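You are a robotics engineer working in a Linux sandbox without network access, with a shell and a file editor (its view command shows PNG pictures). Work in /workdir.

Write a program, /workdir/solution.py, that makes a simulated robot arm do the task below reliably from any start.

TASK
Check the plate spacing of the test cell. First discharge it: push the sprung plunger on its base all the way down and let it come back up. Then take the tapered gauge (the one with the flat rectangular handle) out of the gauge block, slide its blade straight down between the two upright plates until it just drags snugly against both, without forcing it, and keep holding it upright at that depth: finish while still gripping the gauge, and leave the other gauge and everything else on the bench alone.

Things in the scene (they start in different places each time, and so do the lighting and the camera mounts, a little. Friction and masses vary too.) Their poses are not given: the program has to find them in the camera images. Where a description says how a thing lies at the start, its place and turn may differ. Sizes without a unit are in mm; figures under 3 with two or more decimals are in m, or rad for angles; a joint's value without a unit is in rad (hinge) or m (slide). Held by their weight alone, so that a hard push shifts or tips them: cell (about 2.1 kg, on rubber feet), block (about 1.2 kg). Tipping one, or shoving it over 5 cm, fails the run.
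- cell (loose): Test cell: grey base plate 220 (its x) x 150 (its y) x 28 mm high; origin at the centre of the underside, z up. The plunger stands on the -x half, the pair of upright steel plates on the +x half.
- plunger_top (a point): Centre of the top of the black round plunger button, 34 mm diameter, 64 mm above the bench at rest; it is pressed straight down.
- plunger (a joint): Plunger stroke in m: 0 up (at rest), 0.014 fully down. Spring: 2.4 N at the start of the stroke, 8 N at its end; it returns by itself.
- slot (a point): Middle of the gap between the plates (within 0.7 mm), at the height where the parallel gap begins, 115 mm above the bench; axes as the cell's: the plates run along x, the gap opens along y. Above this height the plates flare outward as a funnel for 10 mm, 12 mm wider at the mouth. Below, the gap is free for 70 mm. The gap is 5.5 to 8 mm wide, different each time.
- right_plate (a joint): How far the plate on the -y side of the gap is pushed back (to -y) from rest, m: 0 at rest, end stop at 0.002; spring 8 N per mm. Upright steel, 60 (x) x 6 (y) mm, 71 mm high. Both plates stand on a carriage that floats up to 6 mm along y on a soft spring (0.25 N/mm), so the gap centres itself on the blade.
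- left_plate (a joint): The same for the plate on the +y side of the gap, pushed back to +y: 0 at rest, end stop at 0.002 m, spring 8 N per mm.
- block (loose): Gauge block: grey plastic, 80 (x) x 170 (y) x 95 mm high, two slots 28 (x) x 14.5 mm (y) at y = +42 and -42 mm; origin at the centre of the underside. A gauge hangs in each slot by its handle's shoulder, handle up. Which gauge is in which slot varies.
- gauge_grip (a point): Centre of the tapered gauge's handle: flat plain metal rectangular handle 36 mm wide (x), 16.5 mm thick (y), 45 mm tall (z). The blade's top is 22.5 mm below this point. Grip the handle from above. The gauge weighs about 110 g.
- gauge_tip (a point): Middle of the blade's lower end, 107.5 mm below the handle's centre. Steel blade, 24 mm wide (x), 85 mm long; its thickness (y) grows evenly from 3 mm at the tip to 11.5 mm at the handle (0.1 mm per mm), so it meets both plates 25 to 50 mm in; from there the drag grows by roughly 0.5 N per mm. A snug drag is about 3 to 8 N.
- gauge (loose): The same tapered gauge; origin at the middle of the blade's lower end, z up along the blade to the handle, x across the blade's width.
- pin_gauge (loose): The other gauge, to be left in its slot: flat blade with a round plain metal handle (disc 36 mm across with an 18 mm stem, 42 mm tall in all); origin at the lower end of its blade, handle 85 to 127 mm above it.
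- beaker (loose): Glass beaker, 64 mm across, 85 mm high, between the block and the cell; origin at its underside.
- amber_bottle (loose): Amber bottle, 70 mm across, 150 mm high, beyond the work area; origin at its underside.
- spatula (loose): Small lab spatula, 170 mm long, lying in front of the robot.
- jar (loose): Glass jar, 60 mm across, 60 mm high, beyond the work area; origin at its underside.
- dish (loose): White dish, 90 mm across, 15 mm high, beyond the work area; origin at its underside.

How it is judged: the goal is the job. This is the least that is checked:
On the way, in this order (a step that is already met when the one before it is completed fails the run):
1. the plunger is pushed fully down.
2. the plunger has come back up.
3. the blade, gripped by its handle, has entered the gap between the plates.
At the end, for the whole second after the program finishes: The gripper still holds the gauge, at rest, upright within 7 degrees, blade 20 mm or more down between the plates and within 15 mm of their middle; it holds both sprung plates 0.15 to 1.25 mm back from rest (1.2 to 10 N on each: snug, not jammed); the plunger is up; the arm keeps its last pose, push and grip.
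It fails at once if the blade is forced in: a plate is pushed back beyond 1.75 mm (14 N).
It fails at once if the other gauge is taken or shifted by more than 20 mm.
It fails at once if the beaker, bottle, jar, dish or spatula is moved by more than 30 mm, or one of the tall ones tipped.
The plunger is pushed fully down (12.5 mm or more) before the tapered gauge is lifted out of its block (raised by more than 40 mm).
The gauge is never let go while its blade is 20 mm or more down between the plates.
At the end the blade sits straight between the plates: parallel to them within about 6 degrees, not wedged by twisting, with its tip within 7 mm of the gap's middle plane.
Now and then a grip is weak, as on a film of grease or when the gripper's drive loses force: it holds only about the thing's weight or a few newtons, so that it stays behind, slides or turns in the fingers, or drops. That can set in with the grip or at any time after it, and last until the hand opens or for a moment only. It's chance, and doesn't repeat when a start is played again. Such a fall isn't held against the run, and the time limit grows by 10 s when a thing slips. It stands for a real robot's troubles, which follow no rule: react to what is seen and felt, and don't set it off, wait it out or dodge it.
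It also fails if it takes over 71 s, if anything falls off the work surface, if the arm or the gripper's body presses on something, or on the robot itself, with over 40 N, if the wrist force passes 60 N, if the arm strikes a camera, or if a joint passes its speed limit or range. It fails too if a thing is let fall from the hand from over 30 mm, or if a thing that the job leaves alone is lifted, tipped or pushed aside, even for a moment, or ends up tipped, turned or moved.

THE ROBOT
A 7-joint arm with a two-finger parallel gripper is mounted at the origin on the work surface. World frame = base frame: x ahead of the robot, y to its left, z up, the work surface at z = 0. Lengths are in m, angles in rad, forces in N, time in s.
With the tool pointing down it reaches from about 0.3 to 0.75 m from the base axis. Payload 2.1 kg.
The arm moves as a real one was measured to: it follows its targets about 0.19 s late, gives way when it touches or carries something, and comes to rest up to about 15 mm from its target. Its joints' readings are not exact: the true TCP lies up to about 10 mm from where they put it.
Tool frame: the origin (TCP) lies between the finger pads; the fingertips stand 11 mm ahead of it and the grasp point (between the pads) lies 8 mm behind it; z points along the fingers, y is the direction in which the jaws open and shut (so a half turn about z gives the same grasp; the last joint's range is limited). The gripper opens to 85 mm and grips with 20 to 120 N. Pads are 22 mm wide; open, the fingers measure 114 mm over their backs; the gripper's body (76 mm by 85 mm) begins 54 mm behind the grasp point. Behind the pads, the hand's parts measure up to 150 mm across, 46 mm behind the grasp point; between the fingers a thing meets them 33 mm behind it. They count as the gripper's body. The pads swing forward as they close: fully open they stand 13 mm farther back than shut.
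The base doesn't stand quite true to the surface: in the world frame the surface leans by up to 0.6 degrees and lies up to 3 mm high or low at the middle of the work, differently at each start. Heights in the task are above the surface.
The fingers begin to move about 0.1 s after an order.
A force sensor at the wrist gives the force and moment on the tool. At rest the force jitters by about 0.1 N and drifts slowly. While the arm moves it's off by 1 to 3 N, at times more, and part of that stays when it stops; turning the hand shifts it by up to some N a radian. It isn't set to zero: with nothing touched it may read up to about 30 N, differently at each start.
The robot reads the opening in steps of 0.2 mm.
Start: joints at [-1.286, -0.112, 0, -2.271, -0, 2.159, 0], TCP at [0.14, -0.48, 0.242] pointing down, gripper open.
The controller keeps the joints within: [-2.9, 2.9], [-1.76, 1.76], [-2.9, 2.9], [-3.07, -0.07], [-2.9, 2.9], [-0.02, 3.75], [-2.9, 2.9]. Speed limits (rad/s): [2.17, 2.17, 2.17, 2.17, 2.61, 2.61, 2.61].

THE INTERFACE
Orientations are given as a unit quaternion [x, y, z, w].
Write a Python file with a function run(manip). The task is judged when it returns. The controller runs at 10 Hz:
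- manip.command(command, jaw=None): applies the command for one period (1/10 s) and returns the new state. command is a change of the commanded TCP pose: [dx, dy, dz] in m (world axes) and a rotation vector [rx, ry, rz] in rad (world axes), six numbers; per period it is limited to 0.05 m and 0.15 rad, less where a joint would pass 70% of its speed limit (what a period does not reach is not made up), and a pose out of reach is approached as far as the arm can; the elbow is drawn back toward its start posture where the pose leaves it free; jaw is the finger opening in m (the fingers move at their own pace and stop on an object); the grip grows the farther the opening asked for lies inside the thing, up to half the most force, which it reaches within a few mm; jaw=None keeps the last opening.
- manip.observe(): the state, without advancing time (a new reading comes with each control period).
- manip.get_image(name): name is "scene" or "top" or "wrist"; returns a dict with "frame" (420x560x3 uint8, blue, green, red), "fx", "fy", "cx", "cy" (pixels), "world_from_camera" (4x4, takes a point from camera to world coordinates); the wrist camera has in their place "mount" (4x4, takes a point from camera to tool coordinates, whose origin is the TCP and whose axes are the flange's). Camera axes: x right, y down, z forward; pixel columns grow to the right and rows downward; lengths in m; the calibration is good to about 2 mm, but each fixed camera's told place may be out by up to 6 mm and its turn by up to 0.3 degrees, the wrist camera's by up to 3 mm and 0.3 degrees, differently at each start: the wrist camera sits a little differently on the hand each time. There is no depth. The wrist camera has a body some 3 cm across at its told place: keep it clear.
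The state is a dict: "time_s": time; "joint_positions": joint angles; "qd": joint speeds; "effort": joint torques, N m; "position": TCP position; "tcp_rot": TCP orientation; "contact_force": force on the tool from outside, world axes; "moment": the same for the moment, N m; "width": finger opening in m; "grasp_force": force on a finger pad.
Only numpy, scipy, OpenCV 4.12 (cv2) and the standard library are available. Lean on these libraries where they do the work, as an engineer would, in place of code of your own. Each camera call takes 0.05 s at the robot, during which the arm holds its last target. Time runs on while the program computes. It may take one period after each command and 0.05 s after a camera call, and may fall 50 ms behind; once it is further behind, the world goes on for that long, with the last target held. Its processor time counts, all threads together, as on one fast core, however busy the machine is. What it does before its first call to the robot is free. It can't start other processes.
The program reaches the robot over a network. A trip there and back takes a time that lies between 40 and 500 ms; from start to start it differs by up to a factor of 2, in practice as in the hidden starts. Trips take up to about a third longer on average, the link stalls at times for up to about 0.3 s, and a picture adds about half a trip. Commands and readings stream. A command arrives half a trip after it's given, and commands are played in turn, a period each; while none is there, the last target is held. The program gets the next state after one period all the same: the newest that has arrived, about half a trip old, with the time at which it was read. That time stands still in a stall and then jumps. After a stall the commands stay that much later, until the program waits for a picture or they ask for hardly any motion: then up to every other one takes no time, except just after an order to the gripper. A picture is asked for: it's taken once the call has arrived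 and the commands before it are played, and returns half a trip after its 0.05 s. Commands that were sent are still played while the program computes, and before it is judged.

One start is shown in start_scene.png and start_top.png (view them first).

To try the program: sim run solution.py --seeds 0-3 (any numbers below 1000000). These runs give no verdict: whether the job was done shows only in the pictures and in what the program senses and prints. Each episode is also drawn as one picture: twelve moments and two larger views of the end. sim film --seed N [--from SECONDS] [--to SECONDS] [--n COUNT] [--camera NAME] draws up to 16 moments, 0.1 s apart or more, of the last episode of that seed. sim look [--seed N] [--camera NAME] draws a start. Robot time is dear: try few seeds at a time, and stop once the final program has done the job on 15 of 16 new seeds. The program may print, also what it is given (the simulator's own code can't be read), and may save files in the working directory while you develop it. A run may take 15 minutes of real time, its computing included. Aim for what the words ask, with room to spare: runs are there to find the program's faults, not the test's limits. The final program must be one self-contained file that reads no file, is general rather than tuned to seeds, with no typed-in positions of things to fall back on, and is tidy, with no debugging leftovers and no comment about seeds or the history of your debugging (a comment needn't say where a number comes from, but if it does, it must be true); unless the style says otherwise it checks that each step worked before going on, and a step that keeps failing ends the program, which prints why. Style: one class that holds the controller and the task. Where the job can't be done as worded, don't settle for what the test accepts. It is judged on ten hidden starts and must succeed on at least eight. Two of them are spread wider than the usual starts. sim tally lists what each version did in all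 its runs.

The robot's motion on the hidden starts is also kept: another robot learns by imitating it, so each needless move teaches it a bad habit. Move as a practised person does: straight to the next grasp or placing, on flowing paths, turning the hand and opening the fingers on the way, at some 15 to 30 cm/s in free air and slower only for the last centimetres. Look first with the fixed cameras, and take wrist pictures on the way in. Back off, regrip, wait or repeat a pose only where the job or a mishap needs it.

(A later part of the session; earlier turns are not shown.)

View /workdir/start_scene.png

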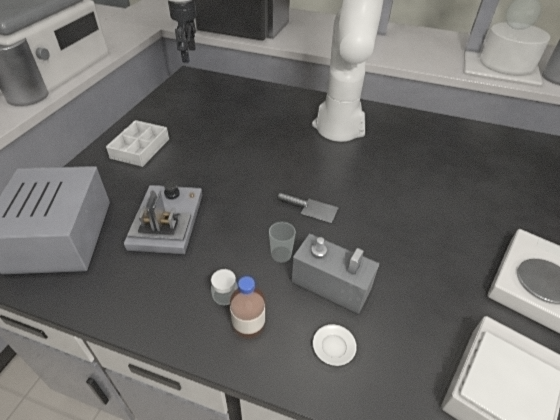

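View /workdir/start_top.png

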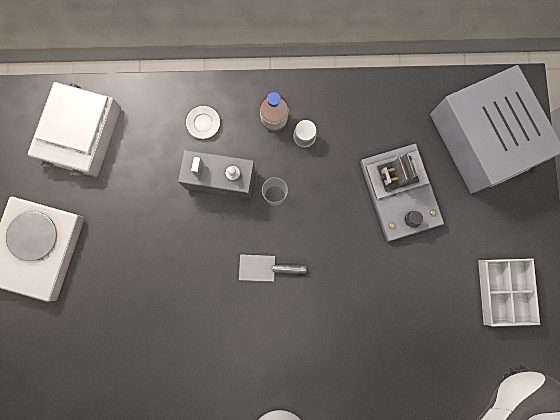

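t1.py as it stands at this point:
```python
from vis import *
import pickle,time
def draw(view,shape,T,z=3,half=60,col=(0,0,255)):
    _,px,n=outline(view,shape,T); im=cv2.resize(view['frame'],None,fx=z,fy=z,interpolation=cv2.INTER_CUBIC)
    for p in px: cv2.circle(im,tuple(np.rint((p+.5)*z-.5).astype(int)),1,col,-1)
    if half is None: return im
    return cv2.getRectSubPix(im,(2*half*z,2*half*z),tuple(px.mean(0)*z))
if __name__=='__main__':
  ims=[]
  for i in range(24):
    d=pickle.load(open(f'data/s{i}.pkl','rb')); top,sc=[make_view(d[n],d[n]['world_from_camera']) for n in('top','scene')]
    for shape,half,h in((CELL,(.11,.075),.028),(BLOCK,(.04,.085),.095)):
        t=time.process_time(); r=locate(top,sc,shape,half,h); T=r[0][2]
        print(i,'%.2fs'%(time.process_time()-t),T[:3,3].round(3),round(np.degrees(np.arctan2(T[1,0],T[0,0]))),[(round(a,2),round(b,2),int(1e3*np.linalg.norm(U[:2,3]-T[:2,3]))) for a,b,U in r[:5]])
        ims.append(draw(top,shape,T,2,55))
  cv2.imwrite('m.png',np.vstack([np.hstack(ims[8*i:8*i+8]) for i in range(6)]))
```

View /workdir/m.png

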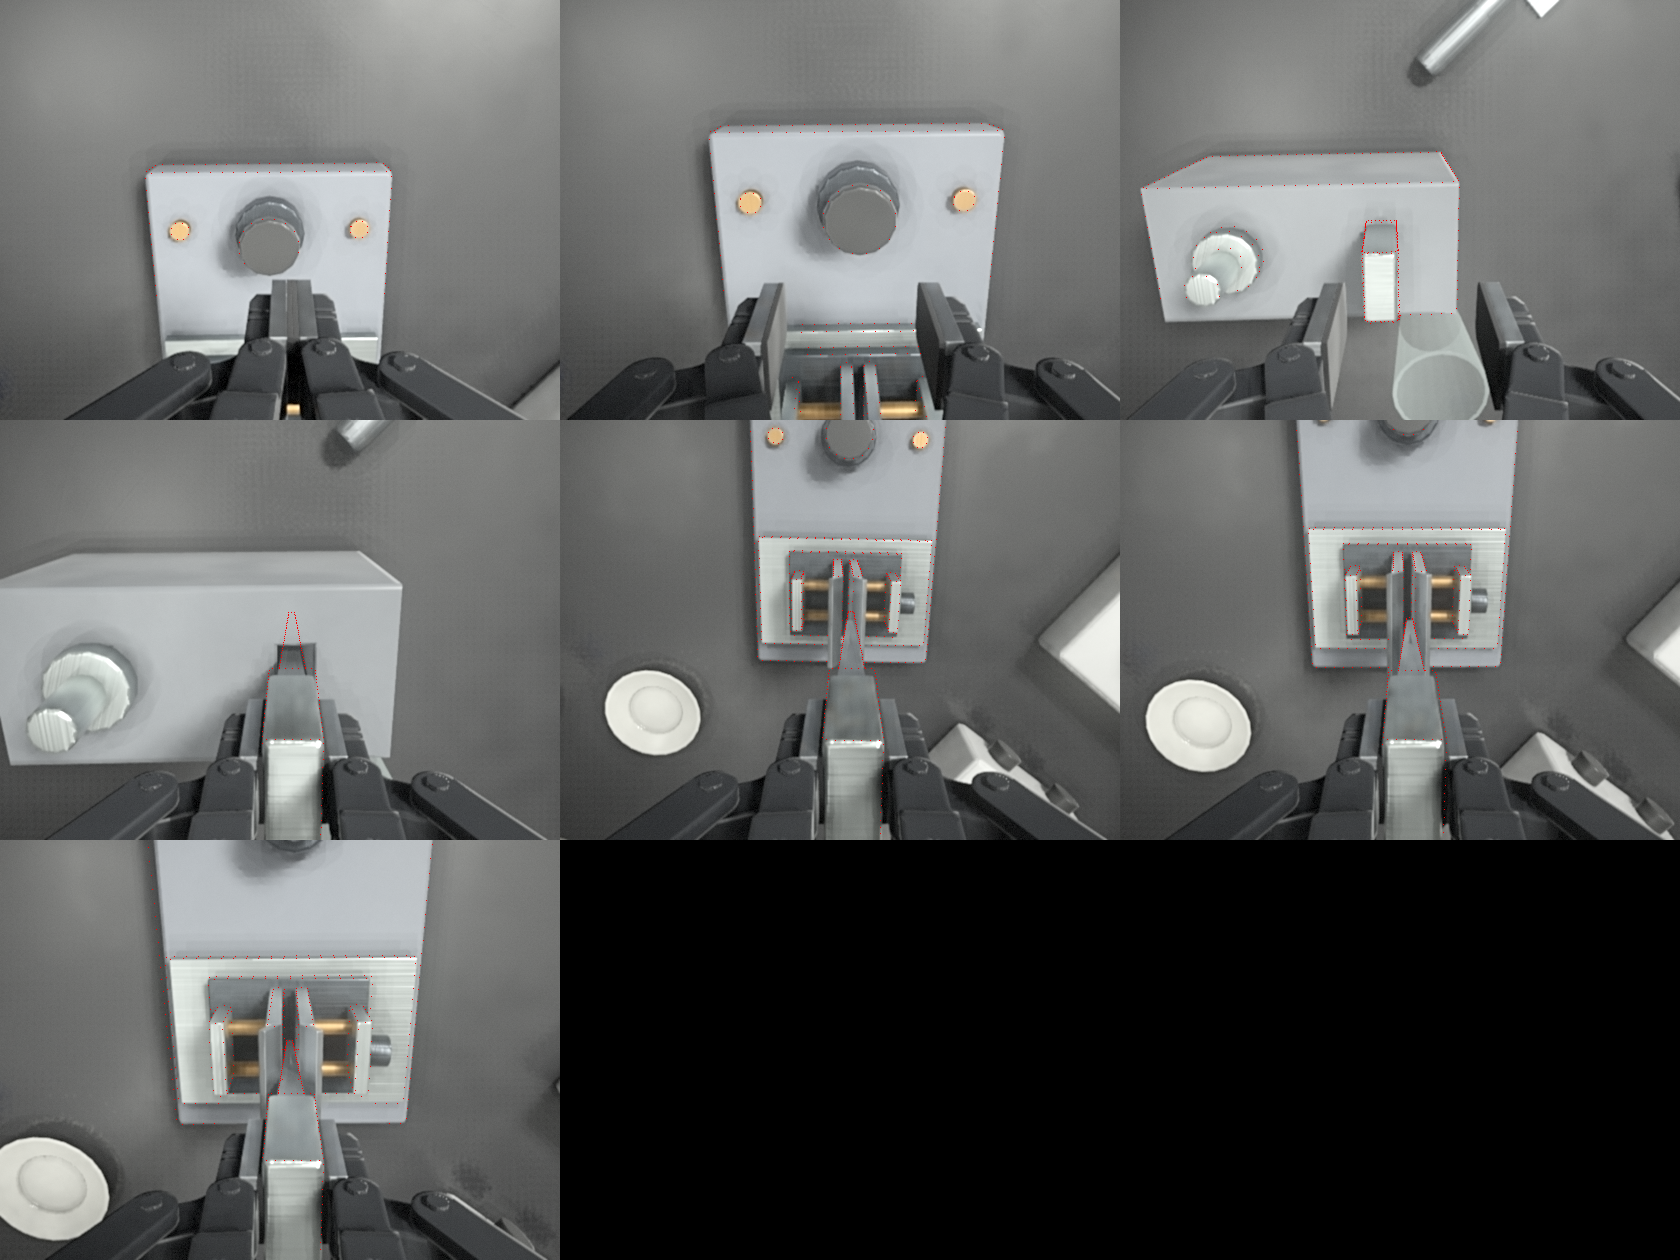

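```bash
cd /workdir; cat > t3.py <<'E'
from t1 import *
exec(open('v1.py').read())
np.set_printoptions(precision=2,suppress=True,linewidth=150)
L=pickle.load(open('data/r1.pkl','rb'))
W=[p for p in L['pics'] if p[0]=='wrist']; ims=[]
for i,(_,c,a,s) in enumerate(W):
    H=pose(s['position'],Rotation.from_quat(s['tcp_rot']).as_rotvec())
    v=make_view(c,H@c['mount']); v['covers']=[(H,hand(s['width']))]
    print(i,a['time_s'],s['time_s'],a['position']*1e3,s['position']*1e3,s['qd'])
    if i in(2,3): continue
    if i>3: v['covers'].append((H@pose((0,0,.105))@DOWNWARD,GAUGE['hulls']))
    T=pose((.546,.275,.003),(0,0,np.radians(20.8)))
    for h in (-.006,0,.006):
      A=slide(v,CELL,raised(T,h),.012,.002); B=fit(v,CELL,T,(.01,.01,.008,.015,.015,.03),A,(8,5,3,2,2))
      print('   ',show(B),score([v],CELL,B))
z=lambda a:cv2.resize(a,None,fx=4,fy=4,interpolation=cv2.INTER_CUBIC)
cv2.imwrite('m.png',np.hstack([z(W[i][1]['frame'][130:,225:365]) for i in (3,5,6)]))
E
python3 t3.py
```

View /workdir/m.png

View /workdir/pics/film_28_1.png

```text
0 3.925 4.075 [452.39 253.92 185.47] [455.48 255.18 154.73] [ 0.14  0.35 -0.2  -0.   -0.11  0.24  0.01]
    [546.  277.1  -8.7   0.   -1.4  21. ] 0.6454261916420309
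    [545.6 275.4  -3.7  -0.5  -1.2  20.9] 0.5565975045606775
    [543.4 269.4  13.7   0.4  -1.   20.7] 0.39499804028596475
1 6.775 6.9167 [484.19 252.25 122.28] [482.67 251.93 144.6 ] [ 0.06 -0.3  -0.04  0.05  0.07 -0.34 -0.04]
    [549.  272.1  -2.2  -0.7  -0.4  20.8] 0.3776625139179724
    [543.7 278.7  13.    0.6   0.   21.1] 0.5369198942337718
    [543.8 277.   19.1  -0.3  -1.4  21. ] 0.6478744140324584
2 8.6167 8.7667 [487.94 -52.73 217.97] [487.06 -51.83 194.6 ] [-0.    0.21  0.05 -0.08  0.    0.24  0.  ]
3 10.9667 11.1083 [509.89 -67.51 138.97] [509.7  -67.44 160.99] [-0.03 -0.29  0.02  0.08 -0.   -0.34  0.  ]
4 13.0083 13.1417 [576.6  280.27 285.82] [579.86 293.56 273.58] [ 0.06  0.25 -0.    0.12 -0.03 -0.    0.07]
    [547.7 276.7  -2.5  -1.1  -0.4  20.5] 0.7160858485212763
    [547.7 276.7  -2.5  -1.1  -0.5  20.5] 0.716131937398026
    [547.7 276.8  -2.5  -1.1  -0.5  20.5] 0.716111588241603
5 14.05 14.1917 [587.76 293.73 241.13] [587.38 293.4  234.25] [ 0.05  0.   -0.06 -0.12  0.    0.14  0.  ]
    [547.8 273.1   0.6  -1.   -1.1  20.7] 0.718173300342445
    [547.8 273.1   0.6  -1.   -1.   20.7] 0.7188685428488769
    [547.7 273.1   0.6  -1.   -1.   20.7] 0.7178933490405744
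6 18.4833 18.625 [586.55 291.96 171.34] [586.57 291.93 171.34] [ 0.01  0.   -0.01  0.    0.    0.   -0.  ]
    [545.5 275.1   4.4   1.4  -1.3  21. ] 0.5955466263141055
    [545.5 275.1   4.4   1.4  -1.3  21. ] 0.5947916221919315
    [545.5 275.1   4.4   1.5  -1.3  21. ] 0.5950372643769604
```

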